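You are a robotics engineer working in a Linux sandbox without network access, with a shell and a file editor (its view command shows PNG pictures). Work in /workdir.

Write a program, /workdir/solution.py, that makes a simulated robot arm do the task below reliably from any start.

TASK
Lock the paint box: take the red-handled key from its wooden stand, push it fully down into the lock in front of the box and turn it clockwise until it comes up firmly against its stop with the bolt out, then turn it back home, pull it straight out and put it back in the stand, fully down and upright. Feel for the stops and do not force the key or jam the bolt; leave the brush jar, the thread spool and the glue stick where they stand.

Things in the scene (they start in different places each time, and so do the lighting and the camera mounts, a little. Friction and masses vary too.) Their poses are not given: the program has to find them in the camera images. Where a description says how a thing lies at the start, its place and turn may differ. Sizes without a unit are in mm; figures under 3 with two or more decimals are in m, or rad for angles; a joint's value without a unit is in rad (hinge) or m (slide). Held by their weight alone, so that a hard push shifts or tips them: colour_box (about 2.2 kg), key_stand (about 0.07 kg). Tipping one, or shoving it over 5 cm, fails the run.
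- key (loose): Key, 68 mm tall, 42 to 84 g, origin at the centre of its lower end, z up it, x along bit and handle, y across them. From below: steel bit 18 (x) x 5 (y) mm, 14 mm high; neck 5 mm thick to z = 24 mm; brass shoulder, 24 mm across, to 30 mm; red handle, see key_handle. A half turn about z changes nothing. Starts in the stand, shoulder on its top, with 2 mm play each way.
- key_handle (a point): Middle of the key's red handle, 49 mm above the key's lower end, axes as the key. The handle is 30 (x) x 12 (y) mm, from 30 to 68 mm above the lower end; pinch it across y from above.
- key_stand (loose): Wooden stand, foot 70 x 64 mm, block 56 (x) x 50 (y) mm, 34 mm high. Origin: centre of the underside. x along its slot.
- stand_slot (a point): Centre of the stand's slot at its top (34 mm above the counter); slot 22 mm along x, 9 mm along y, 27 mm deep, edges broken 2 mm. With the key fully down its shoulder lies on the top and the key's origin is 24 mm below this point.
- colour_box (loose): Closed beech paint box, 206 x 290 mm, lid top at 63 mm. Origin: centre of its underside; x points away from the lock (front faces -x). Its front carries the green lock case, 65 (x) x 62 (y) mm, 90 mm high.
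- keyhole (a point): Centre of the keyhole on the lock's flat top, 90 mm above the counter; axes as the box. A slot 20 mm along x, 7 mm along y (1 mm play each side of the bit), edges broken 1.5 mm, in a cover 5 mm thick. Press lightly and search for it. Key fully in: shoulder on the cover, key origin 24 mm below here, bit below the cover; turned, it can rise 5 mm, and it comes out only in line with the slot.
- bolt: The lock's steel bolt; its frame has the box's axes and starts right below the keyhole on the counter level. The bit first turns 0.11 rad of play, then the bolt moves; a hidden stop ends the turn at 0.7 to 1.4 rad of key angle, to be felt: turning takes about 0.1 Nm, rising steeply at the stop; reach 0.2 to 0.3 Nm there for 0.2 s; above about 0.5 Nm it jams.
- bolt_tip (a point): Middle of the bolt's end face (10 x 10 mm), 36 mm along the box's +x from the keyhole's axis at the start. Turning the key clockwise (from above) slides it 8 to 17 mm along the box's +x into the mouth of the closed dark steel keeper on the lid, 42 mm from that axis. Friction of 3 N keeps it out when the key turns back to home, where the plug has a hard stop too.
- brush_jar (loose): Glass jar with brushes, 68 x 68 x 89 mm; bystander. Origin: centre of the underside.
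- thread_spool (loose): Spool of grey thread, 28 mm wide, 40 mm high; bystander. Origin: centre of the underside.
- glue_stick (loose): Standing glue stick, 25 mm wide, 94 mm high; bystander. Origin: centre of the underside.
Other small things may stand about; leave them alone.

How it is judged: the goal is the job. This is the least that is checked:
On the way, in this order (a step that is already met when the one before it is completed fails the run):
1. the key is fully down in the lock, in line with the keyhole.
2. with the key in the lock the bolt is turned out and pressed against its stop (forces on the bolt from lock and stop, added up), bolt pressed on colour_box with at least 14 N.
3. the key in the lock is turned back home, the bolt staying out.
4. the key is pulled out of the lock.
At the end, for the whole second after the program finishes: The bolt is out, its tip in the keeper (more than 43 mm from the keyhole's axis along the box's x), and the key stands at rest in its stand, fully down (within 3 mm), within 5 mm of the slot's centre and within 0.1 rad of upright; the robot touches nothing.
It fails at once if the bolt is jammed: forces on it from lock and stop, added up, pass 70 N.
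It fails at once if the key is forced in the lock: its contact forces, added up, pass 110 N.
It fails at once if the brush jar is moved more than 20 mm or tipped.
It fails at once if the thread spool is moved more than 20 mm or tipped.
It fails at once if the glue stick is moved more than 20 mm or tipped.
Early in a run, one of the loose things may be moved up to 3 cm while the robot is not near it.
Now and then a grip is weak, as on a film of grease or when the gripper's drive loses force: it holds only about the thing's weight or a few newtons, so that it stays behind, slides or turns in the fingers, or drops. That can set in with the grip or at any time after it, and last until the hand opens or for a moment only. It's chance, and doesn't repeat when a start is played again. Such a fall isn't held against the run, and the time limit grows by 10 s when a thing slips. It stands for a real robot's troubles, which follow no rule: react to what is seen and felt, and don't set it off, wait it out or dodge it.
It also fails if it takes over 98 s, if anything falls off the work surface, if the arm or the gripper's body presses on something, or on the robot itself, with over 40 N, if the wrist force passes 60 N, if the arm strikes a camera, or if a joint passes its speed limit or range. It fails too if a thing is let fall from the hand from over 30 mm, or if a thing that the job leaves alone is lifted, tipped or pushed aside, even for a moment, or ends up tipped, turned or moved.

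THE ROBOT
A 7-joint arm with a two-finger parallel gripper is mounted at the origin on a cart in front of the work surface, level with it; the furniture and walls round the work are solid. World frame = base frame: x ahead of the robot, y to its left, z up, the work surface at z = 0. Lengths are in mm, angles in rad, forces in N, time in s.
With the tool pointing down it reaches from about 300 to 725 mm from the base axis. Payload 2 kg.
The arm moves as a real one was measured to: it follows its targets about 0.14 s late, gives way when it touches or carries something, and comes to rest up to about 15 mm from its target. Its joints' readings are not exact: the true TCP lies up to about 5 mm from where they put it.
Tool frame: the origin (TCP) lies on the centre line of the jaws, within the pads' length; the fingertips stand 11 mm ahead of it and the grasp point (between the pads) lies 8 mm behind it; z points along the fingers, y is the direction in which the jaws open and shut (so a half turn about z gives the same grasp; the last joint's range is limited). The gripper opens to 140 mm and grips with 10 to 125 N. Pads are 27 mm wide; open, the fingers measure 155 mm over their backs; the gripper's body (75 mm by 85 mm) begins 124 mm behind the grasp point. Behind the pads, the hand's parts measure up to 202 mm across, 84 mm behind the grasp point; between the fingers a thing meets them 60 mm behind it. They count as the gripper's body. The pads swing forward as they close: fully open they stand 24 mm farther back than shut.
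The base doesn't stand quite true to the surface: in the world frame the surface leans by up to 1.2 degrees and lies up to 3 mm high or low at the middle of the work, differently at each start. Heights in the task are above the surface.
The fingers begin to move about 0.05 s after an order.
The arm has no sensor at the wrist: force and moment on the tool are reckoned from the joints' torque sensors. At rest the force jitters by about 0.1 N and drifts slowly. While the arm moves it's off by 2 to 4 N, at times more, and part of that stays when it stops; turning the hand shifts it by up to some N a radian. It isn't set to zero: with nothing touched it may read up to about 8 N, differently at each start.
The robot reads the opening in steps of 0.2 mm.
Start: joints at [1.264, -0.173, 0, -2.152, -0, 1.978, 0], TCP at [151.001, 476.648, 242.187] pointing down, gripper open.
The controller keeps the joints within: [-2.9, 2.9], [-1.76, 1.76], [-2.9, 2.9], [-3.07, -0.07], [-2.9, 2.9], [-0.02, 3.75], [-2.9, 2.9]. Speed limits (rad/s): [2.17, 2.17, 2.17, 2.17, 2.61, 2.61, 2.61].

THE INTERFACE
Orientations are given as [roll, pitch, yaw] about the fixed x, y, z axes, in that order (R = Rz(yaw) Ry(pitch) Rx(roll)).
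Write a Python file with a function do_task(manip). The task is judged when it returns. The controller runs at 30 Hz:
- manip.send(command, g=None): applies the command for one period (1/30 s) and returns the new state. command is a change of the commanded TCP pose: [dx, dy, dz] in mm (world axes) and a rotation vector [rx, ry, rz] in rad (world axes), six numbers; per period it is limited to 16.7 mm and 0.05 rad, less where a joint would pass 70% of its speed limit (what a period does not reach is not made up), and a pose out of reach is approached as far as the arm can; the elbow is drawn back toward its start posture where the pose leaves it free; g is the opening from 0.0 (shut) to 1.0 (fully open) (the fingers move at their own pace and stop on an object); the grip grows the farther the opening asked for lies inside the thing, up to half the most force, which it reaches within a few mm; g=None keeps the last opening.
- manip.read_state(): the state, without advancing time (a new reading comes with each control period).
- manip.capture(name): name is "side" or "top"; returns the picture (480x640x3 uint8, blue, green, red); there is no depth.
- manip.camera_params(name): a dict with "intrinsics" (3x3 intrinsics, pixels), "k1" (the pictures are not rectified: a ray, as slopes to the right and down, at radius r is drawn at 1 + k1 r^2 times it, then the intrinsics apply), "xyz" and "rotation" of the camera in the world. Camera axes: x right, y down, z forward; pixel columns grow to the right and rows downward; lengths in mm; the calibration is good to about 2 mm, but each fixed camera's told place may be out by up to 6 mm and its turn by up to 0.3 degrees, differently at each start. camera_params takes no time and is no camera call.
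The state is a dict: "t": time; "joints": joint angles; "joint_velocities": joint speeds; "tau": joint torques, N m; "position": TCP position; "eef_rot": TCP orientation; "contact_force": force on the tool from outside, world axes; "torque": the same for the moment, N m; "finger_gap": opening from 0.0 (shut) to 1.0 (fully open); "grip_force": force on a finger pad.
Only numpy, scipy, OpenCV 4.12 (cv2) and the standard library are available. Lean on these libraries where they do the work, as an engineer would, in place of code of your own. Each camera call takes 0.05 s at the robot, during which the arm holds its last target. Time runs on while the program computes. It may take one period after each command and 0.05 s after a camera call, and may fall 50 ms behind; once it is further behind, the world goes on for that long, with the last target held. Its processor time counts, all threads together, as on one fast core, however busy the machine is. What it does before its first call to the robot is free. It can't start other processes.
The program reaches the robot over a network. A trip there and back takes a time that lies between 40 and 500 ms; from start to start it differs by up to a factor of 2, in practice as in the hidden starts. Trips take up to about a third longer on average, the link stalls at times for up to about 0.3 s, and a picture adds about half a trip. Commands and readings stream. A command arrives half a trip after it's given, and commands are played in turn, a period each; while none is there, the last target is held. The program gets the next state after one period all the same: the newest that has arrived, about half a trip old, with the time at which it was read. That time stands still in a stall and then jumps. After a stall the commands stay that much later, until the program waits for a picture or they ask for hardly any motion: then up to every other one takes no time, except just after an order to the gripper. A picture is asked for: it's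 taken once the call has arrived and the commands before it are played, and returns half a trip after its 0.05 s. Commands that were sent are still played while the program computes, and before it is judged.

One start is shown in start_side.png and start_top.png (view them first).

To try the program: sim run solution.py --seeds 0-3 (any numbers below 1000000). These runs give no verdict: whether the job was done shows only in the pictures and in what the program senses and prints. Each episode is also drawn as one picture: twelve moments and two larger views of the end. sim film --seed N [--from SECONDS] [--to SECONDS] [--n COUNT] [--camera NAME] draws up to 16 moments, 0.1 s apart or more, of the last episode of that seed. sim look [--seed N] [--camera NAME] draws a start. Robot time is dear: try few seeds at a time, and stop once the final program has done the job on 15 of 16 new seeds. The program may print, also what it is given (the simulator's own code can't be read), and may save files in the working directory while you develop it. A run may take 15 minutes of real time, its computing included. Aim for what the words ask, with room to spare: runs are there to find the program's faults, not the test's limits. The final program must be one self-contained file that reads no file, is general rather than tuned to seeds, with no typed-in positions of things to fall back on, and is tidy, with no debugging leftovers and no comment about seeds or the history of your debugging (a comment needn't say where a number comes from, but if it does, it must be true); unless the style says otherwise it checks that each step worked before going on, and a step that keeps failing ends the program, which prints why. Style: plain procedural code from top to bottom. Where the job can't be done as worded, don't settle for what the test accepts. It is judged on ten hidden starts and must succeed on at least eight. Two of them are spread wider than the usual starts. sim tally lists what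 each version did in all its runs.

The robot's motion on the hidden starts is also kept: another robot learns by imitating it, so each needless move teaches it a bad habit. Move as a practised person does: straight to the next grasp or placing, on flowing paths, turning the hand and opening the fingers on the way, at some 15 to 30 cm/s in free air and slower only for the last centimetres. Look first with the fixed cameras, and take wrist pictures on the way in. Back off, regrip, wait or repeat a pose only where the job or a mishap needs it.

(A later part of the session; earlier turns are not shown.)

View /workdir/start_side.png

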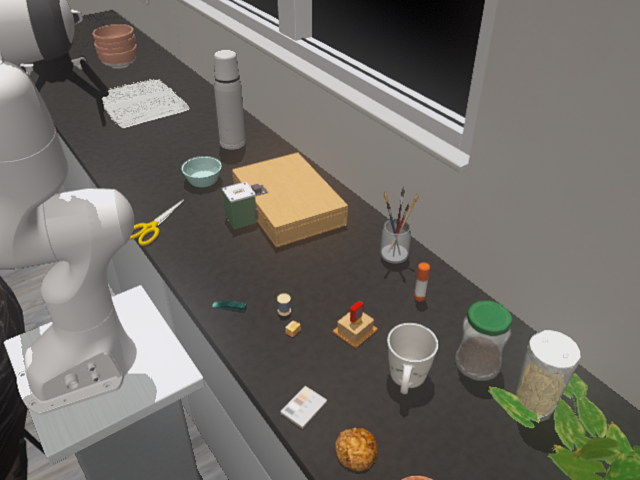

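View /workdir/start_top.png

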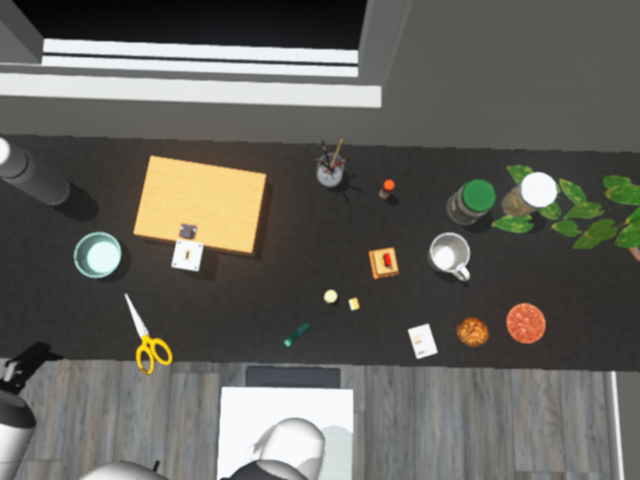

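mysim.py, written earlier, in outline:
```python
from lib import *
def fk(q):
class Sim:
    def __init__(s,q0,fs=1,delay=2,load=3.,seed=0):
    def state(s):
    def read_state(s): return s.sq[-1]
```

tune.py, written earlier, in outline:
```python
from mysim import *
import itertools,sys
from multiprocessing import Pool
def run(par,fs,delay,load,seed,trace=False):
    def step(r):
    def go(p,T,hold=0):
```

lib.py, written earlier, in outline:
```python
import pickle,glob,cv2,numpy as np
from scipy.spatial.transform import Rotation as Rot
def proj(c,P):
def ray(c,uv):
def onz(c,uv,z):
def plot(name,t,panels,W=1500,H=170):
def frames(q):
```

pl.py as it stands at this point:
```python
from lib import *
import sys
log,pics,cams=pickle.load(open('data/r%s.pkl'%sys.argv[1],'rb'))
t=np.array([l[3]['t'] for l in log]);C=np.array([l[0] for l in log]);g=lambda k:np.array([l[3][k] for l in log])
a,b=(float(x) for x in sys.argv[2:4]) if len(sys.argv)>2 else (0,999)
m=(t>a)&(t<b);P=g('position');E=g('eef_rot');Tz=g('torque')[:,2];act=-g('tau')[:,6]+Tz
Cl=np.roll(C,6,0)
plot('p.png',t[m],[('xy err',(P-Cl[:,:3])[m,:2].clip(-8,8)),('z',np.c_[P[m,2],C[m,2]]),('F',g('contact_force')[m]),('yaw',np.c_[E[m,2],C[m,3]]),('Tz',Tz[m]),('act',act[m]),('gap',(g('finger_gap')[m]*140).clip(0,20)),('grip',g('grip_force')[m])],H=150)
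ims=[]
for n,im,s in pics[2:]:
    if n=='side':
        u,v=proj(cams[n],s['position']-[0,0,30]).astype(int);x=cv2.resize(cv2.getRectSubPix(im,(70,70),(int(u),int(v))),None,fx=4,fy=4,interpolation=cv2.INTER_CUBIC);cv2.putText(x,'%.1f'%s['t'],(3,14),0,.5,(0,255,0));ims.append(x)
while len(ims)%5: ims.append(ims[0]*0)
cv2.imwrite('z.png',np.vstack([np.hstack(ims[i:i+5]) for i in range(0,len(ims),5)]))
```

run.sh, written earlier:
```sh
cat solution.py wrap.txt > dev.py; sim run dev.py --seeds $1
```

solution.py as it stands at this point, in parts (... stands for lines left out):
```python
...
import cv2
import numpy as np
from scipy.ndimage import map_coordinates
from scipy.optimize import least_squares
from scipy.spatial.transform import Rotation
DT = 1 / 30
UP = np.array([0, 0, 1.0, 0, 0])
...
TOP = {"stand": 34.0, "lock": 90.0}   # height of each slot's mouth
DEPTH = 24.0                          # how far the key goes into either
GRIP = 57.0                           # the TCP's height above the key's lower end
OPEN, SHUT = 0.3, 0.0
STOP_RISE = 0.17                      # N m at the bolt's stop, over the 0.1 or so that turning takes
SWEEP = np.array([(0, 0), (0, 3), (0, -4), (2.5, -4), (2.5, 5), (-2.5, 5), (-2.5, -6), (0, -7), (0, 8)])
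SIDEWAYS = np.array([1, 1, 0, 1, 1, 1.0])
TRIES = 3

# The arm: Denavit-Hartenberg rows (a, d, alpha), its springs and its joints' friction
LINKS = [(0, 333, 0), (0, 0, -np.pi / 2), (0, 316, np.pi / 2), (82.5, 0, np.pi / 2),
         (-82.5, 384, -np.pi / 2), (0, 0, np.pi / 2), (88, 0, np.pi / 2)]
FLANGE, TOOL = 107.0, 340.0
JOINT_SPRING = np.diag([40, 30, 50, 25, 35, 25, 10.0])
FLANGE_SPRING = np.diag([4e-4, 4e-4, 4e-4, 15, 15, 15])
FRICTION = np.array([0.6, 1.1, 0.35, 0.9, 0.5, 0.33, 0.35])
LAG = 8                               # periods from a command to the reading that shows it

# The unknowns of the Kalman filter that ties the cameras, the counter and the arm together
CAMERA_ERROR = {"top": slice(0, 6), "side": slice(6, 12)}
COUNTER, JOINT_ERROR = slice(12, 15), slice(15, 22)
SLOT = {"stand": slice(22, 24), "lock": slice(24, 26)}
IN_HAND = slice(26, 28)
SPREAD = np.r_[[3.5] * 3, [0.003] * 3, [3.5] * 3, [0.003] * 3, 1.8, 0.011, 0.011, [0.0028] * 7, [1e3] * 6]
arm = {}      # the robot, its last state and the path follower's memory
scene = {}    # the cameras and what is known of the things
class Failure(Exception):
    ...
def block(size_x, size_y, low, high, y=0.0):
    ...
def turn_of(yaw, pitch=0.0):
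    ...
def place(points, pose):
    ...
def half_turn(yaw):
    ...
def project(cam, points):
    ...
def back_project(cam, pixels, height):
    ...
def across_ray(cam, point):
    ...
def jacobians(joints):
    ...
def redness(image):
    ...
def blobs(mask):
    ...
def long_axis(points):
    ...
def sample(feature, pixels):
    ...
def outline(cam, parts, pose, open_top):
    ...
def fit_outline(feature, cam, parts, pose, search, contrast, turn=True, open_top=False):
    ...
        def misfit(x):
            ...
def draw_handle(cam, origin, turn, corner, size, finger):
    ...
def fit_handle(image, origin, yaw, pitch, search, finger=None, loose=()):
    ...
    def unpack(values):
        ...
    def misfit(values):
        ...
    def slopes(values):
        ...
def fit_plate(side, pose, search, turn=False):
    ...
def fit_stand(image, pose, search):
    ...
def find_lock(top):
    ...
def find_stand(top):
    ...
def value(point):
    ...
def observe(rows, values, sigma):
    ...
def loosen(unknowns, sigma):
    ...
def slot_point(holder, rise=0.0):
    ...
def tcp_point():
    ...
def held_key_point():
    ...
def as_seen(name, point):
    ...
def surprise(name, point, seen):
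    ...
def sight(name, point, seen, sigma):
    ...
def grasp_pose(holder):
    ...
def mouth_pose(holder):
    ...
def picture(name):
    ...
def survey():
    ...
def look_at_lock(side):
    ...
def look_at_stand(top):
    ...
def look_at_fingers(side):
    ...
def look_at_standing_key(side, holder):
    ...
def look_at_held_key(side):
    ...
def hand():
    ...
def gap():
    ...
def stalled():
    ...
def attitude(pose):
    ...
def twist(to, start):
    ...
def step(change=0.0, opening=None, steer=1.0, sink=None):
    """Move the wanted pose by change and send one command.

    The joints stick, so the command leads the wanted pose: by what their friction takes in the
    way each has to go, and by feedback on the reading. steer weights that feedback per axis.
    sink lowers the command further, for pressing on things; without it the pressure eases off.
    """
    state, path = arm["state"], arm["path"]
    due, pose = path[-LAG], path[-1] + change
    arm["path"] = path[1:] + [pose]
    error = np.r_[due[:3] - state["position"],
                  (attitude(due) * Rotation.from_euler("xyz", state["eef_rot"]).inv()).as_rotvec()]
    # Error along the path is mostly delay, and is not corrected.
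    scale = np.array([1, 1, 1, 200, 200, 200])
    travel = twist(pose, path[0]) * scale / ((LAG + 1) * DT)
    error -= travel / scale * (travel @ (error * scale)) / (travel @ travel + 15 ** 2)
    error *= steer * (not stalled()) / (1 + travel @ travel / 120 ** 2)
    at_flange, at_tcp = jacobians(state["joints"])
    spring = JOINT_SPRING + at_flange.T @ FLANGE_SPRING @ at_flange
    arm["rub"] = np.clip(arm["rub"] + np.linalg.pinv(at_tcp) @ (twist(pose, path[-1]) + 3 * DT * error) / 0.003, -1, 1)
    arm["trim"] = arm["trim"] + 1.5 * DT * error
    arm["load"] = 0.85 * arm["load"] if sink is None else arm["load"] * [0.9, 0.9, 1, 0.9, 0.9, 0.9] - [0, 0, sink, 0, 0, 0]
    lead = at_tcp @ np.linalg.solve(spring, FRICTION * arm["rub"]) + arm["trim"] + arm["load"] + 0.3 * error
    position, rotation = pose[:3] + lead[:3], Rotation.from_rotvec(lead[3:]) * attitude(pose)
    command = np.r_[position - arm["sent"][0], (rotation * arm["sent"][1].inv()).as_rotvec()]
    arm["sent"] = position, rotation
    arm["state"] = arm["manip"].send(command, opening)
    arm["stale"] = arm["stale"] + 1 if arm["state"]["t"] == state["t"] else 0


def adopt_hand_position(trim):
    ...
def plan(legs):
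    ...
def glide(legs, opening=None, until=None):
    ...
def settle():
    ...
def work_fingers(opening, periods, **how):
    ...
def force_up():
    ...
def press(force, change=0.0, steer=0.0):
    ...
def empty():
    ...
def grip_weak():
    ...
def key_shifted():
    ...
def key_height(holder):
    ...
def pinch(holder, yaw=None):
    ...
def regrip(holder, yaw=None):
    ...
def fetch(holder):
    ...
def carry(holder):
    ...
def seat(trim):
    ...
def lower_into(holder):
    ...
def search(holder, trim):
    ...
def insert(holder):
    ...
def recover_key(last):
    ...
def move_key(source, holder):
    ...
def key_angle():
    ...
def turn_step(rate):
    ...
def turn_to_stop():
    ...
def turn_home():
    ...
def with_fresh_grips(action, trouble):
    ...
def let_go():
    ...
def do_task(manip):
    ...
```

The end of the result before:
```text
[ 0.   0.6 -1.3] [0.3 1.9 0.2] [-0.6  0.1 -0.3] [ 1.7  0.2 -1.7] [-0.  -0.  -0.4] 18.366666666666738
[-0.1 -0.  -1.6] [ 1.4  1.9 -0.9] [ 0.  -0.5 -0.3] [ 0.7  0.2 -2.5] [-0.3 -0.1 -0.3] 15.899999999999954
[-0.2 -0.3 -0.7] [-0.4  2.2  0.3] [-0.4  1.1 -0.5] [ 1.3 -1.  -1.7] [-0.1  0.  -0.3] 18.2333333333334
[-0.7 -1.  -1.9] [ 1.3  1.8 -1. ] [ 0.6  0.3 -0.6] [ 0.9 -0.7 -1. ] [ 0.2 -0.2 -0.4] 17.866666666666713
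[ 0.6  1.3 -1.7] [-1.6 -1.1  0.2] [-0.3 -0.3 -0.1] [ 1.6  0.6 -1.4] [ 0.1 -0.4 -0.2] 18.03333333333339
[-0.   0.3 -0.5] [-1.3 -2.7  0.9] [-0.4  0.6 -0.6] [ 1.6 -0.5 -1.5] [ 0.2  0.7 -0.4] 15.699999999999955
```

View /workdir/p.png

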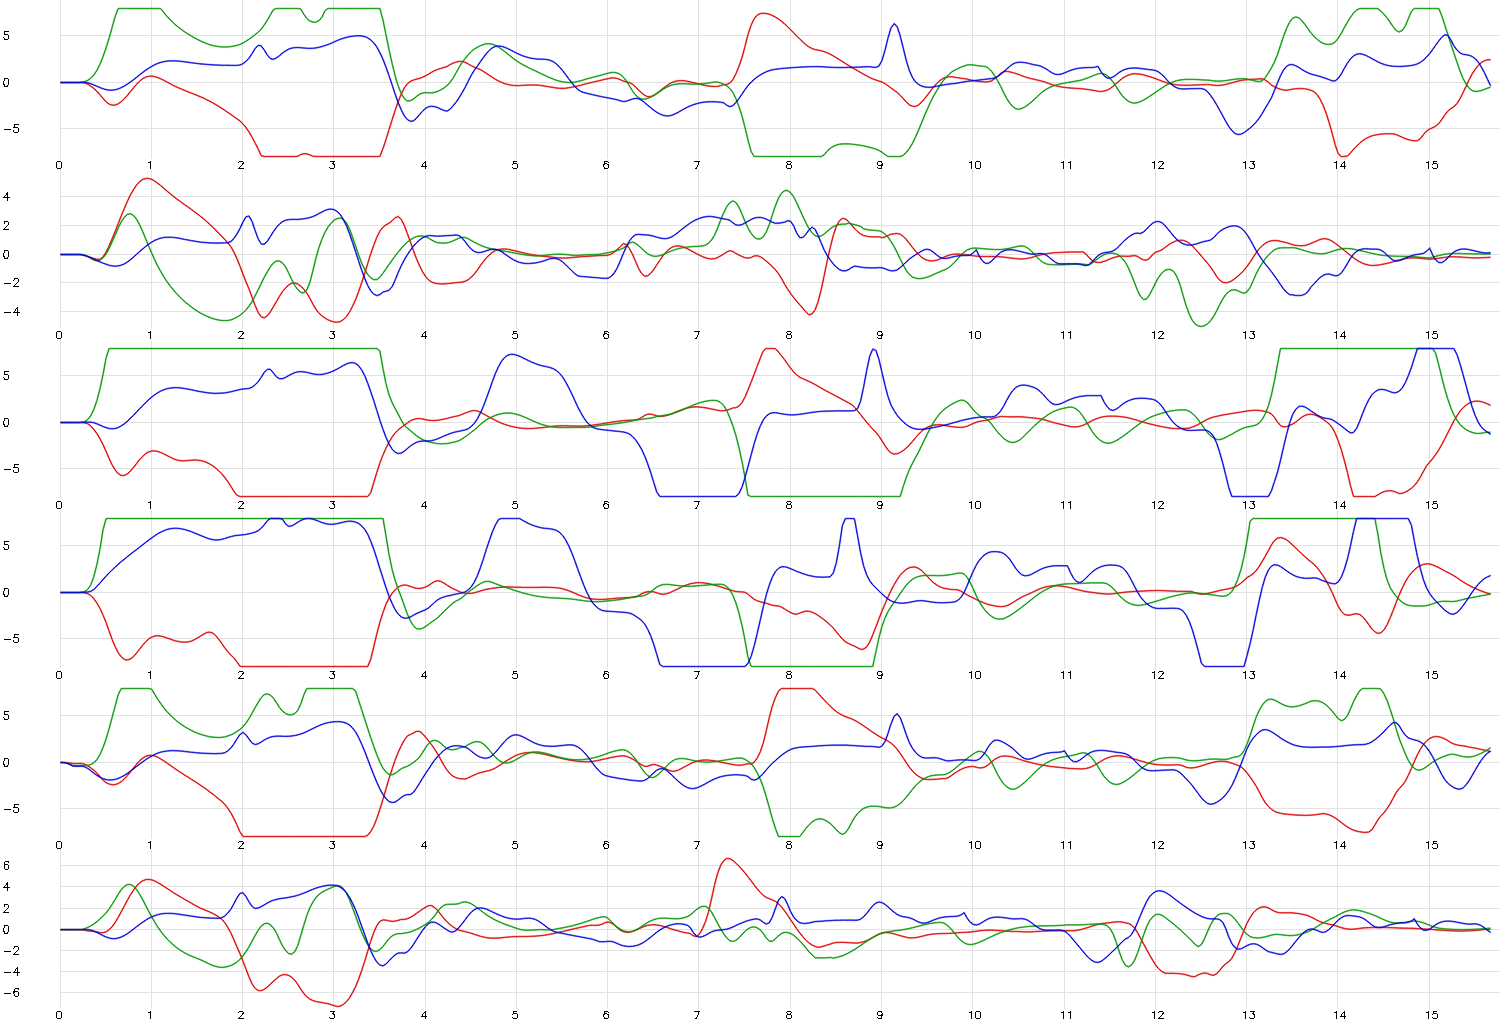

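```bash
cd /workdir; cat > t4.py <<'E'
from mysim import *
from tune import CASES
from multiprocessing import Pool
import types,itertools
np.set_printoptions(precision=2,suppress=True,linewidth=200)
src=open('solution.py').read()
def ev(par):
  f1,f5,kh,ki,kp=par
  S=types.ModuleType('s');exec(src.replace('3 * DT * error','%g*DT*error'%kh).replace('1.5 * DT * error','%g*DT*error'%ki).replace('0.3 * error','%g*error'%kp),S.__dict__)
  S.FRICTION[[0,2]]*=f1;S.FRICTION[4]*=f5;glide,settle,UP,arm,plan,step=S.glide,S.settle,S.UP,S.arm,S.plan,S.step;R=[]
  for fs,delay,load,seed in CASES:
    rng=np.random.default_rng(seed)
    m=Sim(np.array([1.264,-.173,0,-2.152,0,1.978,0]),fs,delay+1,load*.7);st=m.read_state()
    pose=np.r_[st['position'],1.264,0]
    arm.update(manip=m,state=st,path=[pose]*(S.LAG+1),sent=(pose[:3],S.attitude(pose)),rub=np.zeros(7),trim=np.array([0,0,3.,0,0,0]),load=np.zeros(6),stale=0)
    def pic():
        for _ in range(5): arm['state']=m.send(np.zeros(6))
        arm['path']=[arm['path'][-1]]*(S.LAG+1)
    K0=np.array([rng.uniform(420,580),rng.uniform(-280,-120),67,rng.uniform(-.4,.4),0]);H=np.array([rng.uniform(400,520),rng.uniform(50,250),147,rng.uniform(-.2,.2),0])
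    glide([(K0+65*UP,290)]);settle();pic();K0[:3]+=rng.normal(0,3,3);glide([(K0,70)])
    for _ in range(10): step()
    E=[np.sum((S.hand()-K0)[:2]**2)]
    for T in (H,K0+24*UP):
        a=arm['path'][-1].copy();b=T.copy();a[2]=b[2]=179
        glide([(a,110),(b,260),(T+20*UP,130)]);settle();pic()
        T=T+[*rng.normal(0,2,3),0,0];w=[]
        for c in plan([(T+5*UP,35),(T-45*UP,24)]):
            step(c,steer=S.SIDEWAYS)
            if S.hand()[2]<T[2]+4: w.append(np.sum((S.hand()-T)[:2]**2))
            if S.hand()[2]<T[2]-4: break
        E.append(np.mean(w));glide([(T-24*UP,30)]);settle()
    R.append(E)
  return par,np.sqrt(np.mean(R,0))
for r in Pool(4).imap(ev,[(f1,f5,kh,ki,kp) for f1,f5 in((1,1),(.4,1),(.4,.5),(0,.6)) for kh in (1,3) for ki,kp in((1.5,.3),(1.2,0),(2.2,.3))]): print(r)
E
OMP_NUM_THREADS=1 python3 t4.py
```

```text
((1, 1, 1, 1.5, 0.3), array([0.96, 1.02, 1.22]))
((1, 1, 1, 1.2, 0), array([1.31, 1.33, 1.24]))
((1, 1, 1, 2.2, 0.3), array([0.72, 1.45, 1.42]))
((1, 1, 3, 1.5, 0.3), array([0.83, 0.94, 0.46]))
((1, 1, 3, 1.2, 0), array([1.03, 1.09, 0.65]))
((1, 1, 3, 2.2, 0.3), array([0.66, 1.23, 0.54]))
((0.4, 1, 1, 1.5, 0.3), array([0.74, 1.05, 1.21]))
((0.4, 1, 1, 1.2, 0), array([1.05, 1.26, 1.19]))
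((0.4, 1, 1, 2.2, 0.3), array([0.54, 1.43, 1.37]))
((0.4, 1, 3, 1.5, 0.3), array([0.71, 1.  , 0.48]))
((0.4, 1, 3, 1.2, 0), array([0.91, 1.13, 0.7 ]))
((0.4, 1, 3, 2.2, 0.3), array([0.67, 1.12, 0.54]))
((0.4, 0.5, 1, 1.5, 0.3), array([0.64, 0.74, 1.29]))
((0.4, 0.5, 1, 1.2, 0), array([0.92, 0.84, 1.52]))
((0.4, 0.5, 1, 2.2, 0.3), array([0.56, 1.11, 1.3 ]))
((0.4, 0.5, 3, 1.5, 0.3), array([0.74, 0.62, 0.42]))
((0.4, 0.5, 3, 1.2, 0), array([0.75, 0.75, 0.66]))
((0.4, 0.5, 3, 2.2, 0.3), array([0.5 , 0.7 , 0.47]))
((0, 0.6, 1, 1.5, 0.3), array([0.59, 0.78, 1.24]))
((0, 0.6, 1, 1.2, 0), array([0.84, 0.93, 1.48]))
((0, 0.6, 1, 2.2, 0.3), array([0.48, 1.12, 1.32]))
((0, 0.6, 3, 1.5, 0.3), array([0.54, 0.7 , 0.49]))
((0, 0.6, 3, 1.2, 0), array([0.61, 0.82, 0.7 ]))
((0, 0.6, 3, 2.2, 0.3), array([0.43, 0.8 , 0.5 ]))
```

```bash
cd /workdir; sed -i 's/FRICTION = np.array(\[0.6, 1.1, 0.35, 0.9, 0.5, 0.33, 0.35\])/FRICTION = np.array([0.25, 1.1, 0.15, 0.9, 0.25, 0.33, 0.35])/; s/1.5 \* DT \* error/1.7 * DT * error/' solution.py; sh run.sh 0-3
```

```text
seed 0: ran (37.58 s, 0.23 s of it while the program computed)
  peaks (forces smoothed over 0.04 s; joint_speed as a share of its limit): {'wrist_N': 14.26, 'joint_speed': 0.36}
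  printed:
      plate 13.18 1.0 0.001
      standing 0.49 -0.02 0.97
      fingers [ 0.78 -5.05] 0.97
    pinch 6.6333 [ 0.81  0.7  -1.67  0.   -0.  ] [ -1.05 -55.31] 9.145 63.19868445396423
      plate 0.74 0.94 -0.02
      held [1.07 1.21] 0.009 0.96 [ -0.44 -54.88]
      met [-0.75  1.63  2.1  -0.    0.  ]
      held [-1.05  0.41] 0.006 0.97 [ -1.15 -54.37]
      seat lock 12.0167 [ 0.46  2.37 26.45]
      search [-1.8  -4.95 -0.01  0.    0.  ]
      drop [-1.59  1.42 -4.01  0.   -0.  ]
      held [0.16 1.1 ] -0.027 0.96 [ -1.14 -54.26]
      seat lock 17.9417 [-1.12 -0.71  0.64]
      stand [-0.73  2.53] -0.019 1.0
      felt 23.4583 1.17 -0.337
    stop 24.0583 1.232 0.213 0.219
    home 27.25 -0.162
      held [-0.4  -1.29] 0.004 0.99 [ -1.78 -55.4 ]
      met [  1.06   1.44 -24.31  -0.    -0.  ]
      held [-0.44  0.6 ] 0.002 0.97 [ -1.91 -54.84]
      seat stand 34.725 [ 1.58  1.69 -0.08]
      standing 1.38 0.033 0.98
    the box is locked and the key is back in its stand
    LOG 85382
seed 1: ran (33.62 s, 0.23 s of it while the program computed)
  peaks (forces smoothed over 0.04 s; joint_speed as a share of its limit): {'wrist_N': 12.45, 'joint_speed': 0.34}
  printed:
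      plate 25.12 0.98 -0.01
      standing 0.41 0.023 0.98
      fingers [ 0.71 -4.82] 0.98
    pinch 6.9417 [-0.11 -0.88 -3.01 -0.01  0.  ] [  0.22 -53.97] 9.145 64.15845036506653
      plate 0.61 0.87 0.01
      held [-0.49  2.28] -0.045 0.97 [ -0.27 -51.87]
      met [  0.32  -0.09 -23.56   0.    -0.  ]
      held [1.06 0.09] 0.014 0.97 [  0.54 -52.21]
      seat lock 12.9667 [ 1.84 -0.08  0.22]
      stand [-0.27  0.15] -0.007 1.0
      felt 17.8667 1.084 -0.57
      felt 19.3667 1.303 -0.531
      felt 20.1667 1.394 -0.497
    stop 20.725 1.435 0.212 0.22
    home 23.825 -0.152
      held [-1.21 -0.78] 0.006 0.98 [ -1.02 -52.53]
      met [  1.04   1.95 -24.4   -0.01  -0.  ]
      held [0.19 0.09] 0.002 0.98 [ -0.86 -52.52]
      seat stand 30.6417 [ 1.94  1.83 -0.51]
      standing 1.53 -0.001 0.98
    the box is locked and the key is back in its stand
    LOG 52688
seed 2: ran (36.03 s, 0.12 s of it while the program computed)
  peaks (forces smoothed over 0.04 s; joint_speed as a share of its limit): {'wrist_N': 11.28, 'joint_speed': 0.34}
  printed:
      plate 12.34 1.0 -0.003
      standing 0.48 -0.061 0.95
      fingers [2.93 0.77] 0.63
    pinch 6.5167 [ 0.01 -0.54 -2.08 -0.    0.  ] [ -0.23 -54.91] 9.455 54.873166680336
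      plate 0.87 0.99 -0.019
      held [ 1.13 -0.32] -0.007 0.97 [  0.2  -55.35]
      met [ 0.03 -0.67  0.97  0.   -0.  ]
      held [-0.49  0.77] 0.006 0.97 [  0.01 -54.75]
      seat lock 12.0417 [ 1.76  0.15 25.57]
      search [-2.43 -2.28  0.16 -0.    0.01]
      drop [-2.48 -1.79 -3.13 -0.    0.  ]
      held [0.1  0.74] -0.07 0.94 [  0.33 -54.32]
      seat lock 18.3833 [-1.54 -1.72  0.12]
      stand [-0.81  0.15] 0.01 0.9875
      felt 20.5417 0.609 -0.02
      felt 21.8583 0.776 0.031
    stop 22.9333 0.845 0.145 0.148
    home 25.4667 -0.13
      held [-1.42 -0.61] 0.016 0.96 [ -0.75 -54.48]
      met [  0.     0.   -23.76   0.    -0.  ]
      held [0.12 0.43] 0.003 0.95 [ -0.64 -54.17]
      seat stand 33.2 [ 2.58 -0.53  0.39]
      standing 2.24 -0.02 0.94
    the box is locked and the key is back in its stand
    LOG 66246
seed 3: ran (33.9 s, 0.28 s of it while the program computed)
  peaks (forces smoothed over 0.04 s; joint_speed as a share of its limit): {'wrist_N': 11.14, 'joint_speed': 0.35}
  printed:
      plate 22.4 1.0 0.005
      standing 0.46 0.021 0.99
      fingers [ 3.06 -2.85] 0.8
    pinch 7.0083 [ 0.82  1.36 -2.1  -0.    0.  ] [ -0.29 -54.89] 9.299999999999999 50.93637943267822
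      plate 1.06 0.82 0.009
      held [ 3.91 -3.72] -0.056 0.92 [  2.75 -59.33]
      met [-1.26 -0.02 -1.71 -0.    0.  ]
      held [-1.    0.02] -0.03 0.97 [  2.02 -59.12]
      seat lock 13.5583 [ 0.07  1.12 -0.99]
      stand [-0.68 -1.42] 0.001 1.0
      felt 20.1667 1.352 0.138
    stop 20.775 1.422 0.218 0.226
    home 23.7583 -0.153
      held [-2.17  1.13] -0.025 0.97 [ -0.26 -57.39]
      met [  1.35   1.24 -24.57  -0.    -0.  ]
      held [ 0.47 -0.33] -0.024 0.97 [  0.08 -57.7 ]
      seat stand 31.0167 [ 1.9   0.78 -0.85]
      standing 1.09 0.008 0.99
    the box is locked and the key is back in its stand
    LOG 104092
seed 0 drawn, picture: /workdir/pics/film_20_0.png
seed 1 drawn, picture: /workdir/pics/film_20_1.png
seed 2 drawn, picture: /workdir/pics/film_20_2.png
seed 3 drawn, picture: /workdir/pics/film_20_3.png
4 run
```

```bash
cd /workdir; cat > tq.py <<'E'
from lib import *
import sys
ims=[]
for tag in sys.argv[1:]:
    log,pics,cams=pickle.load(open('data/r%s.pkl'%tag,'rb'))
    g=lambda k:np.array([l[3][k] for l in log]);t=g('t');P=g('position');y=g('eef_rot')[:,2];T=g('torque')[:,2]
    i=np.argmin(y);m=(P[:,2]<P[i,2]+4)&(np.hypot(*(P[:,:2]-P[i,:2]).T)<15)
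    plot('p.png',t[m],[(tag+' Tz (red), angle/4 (green)',np.c_[T[m]-T[m][:10].mean(),(y[m][0]-y[m])/4])],H=220);ims.append(cv2.imread('p.png'))
cv2.imwrite('q.png',np.vstack(ims))
E
python3 tq.py 85382 52688 66246 104092; python3 pl.py 66246 9 20
```

View /workdir/q.png

View /workdir/p.png

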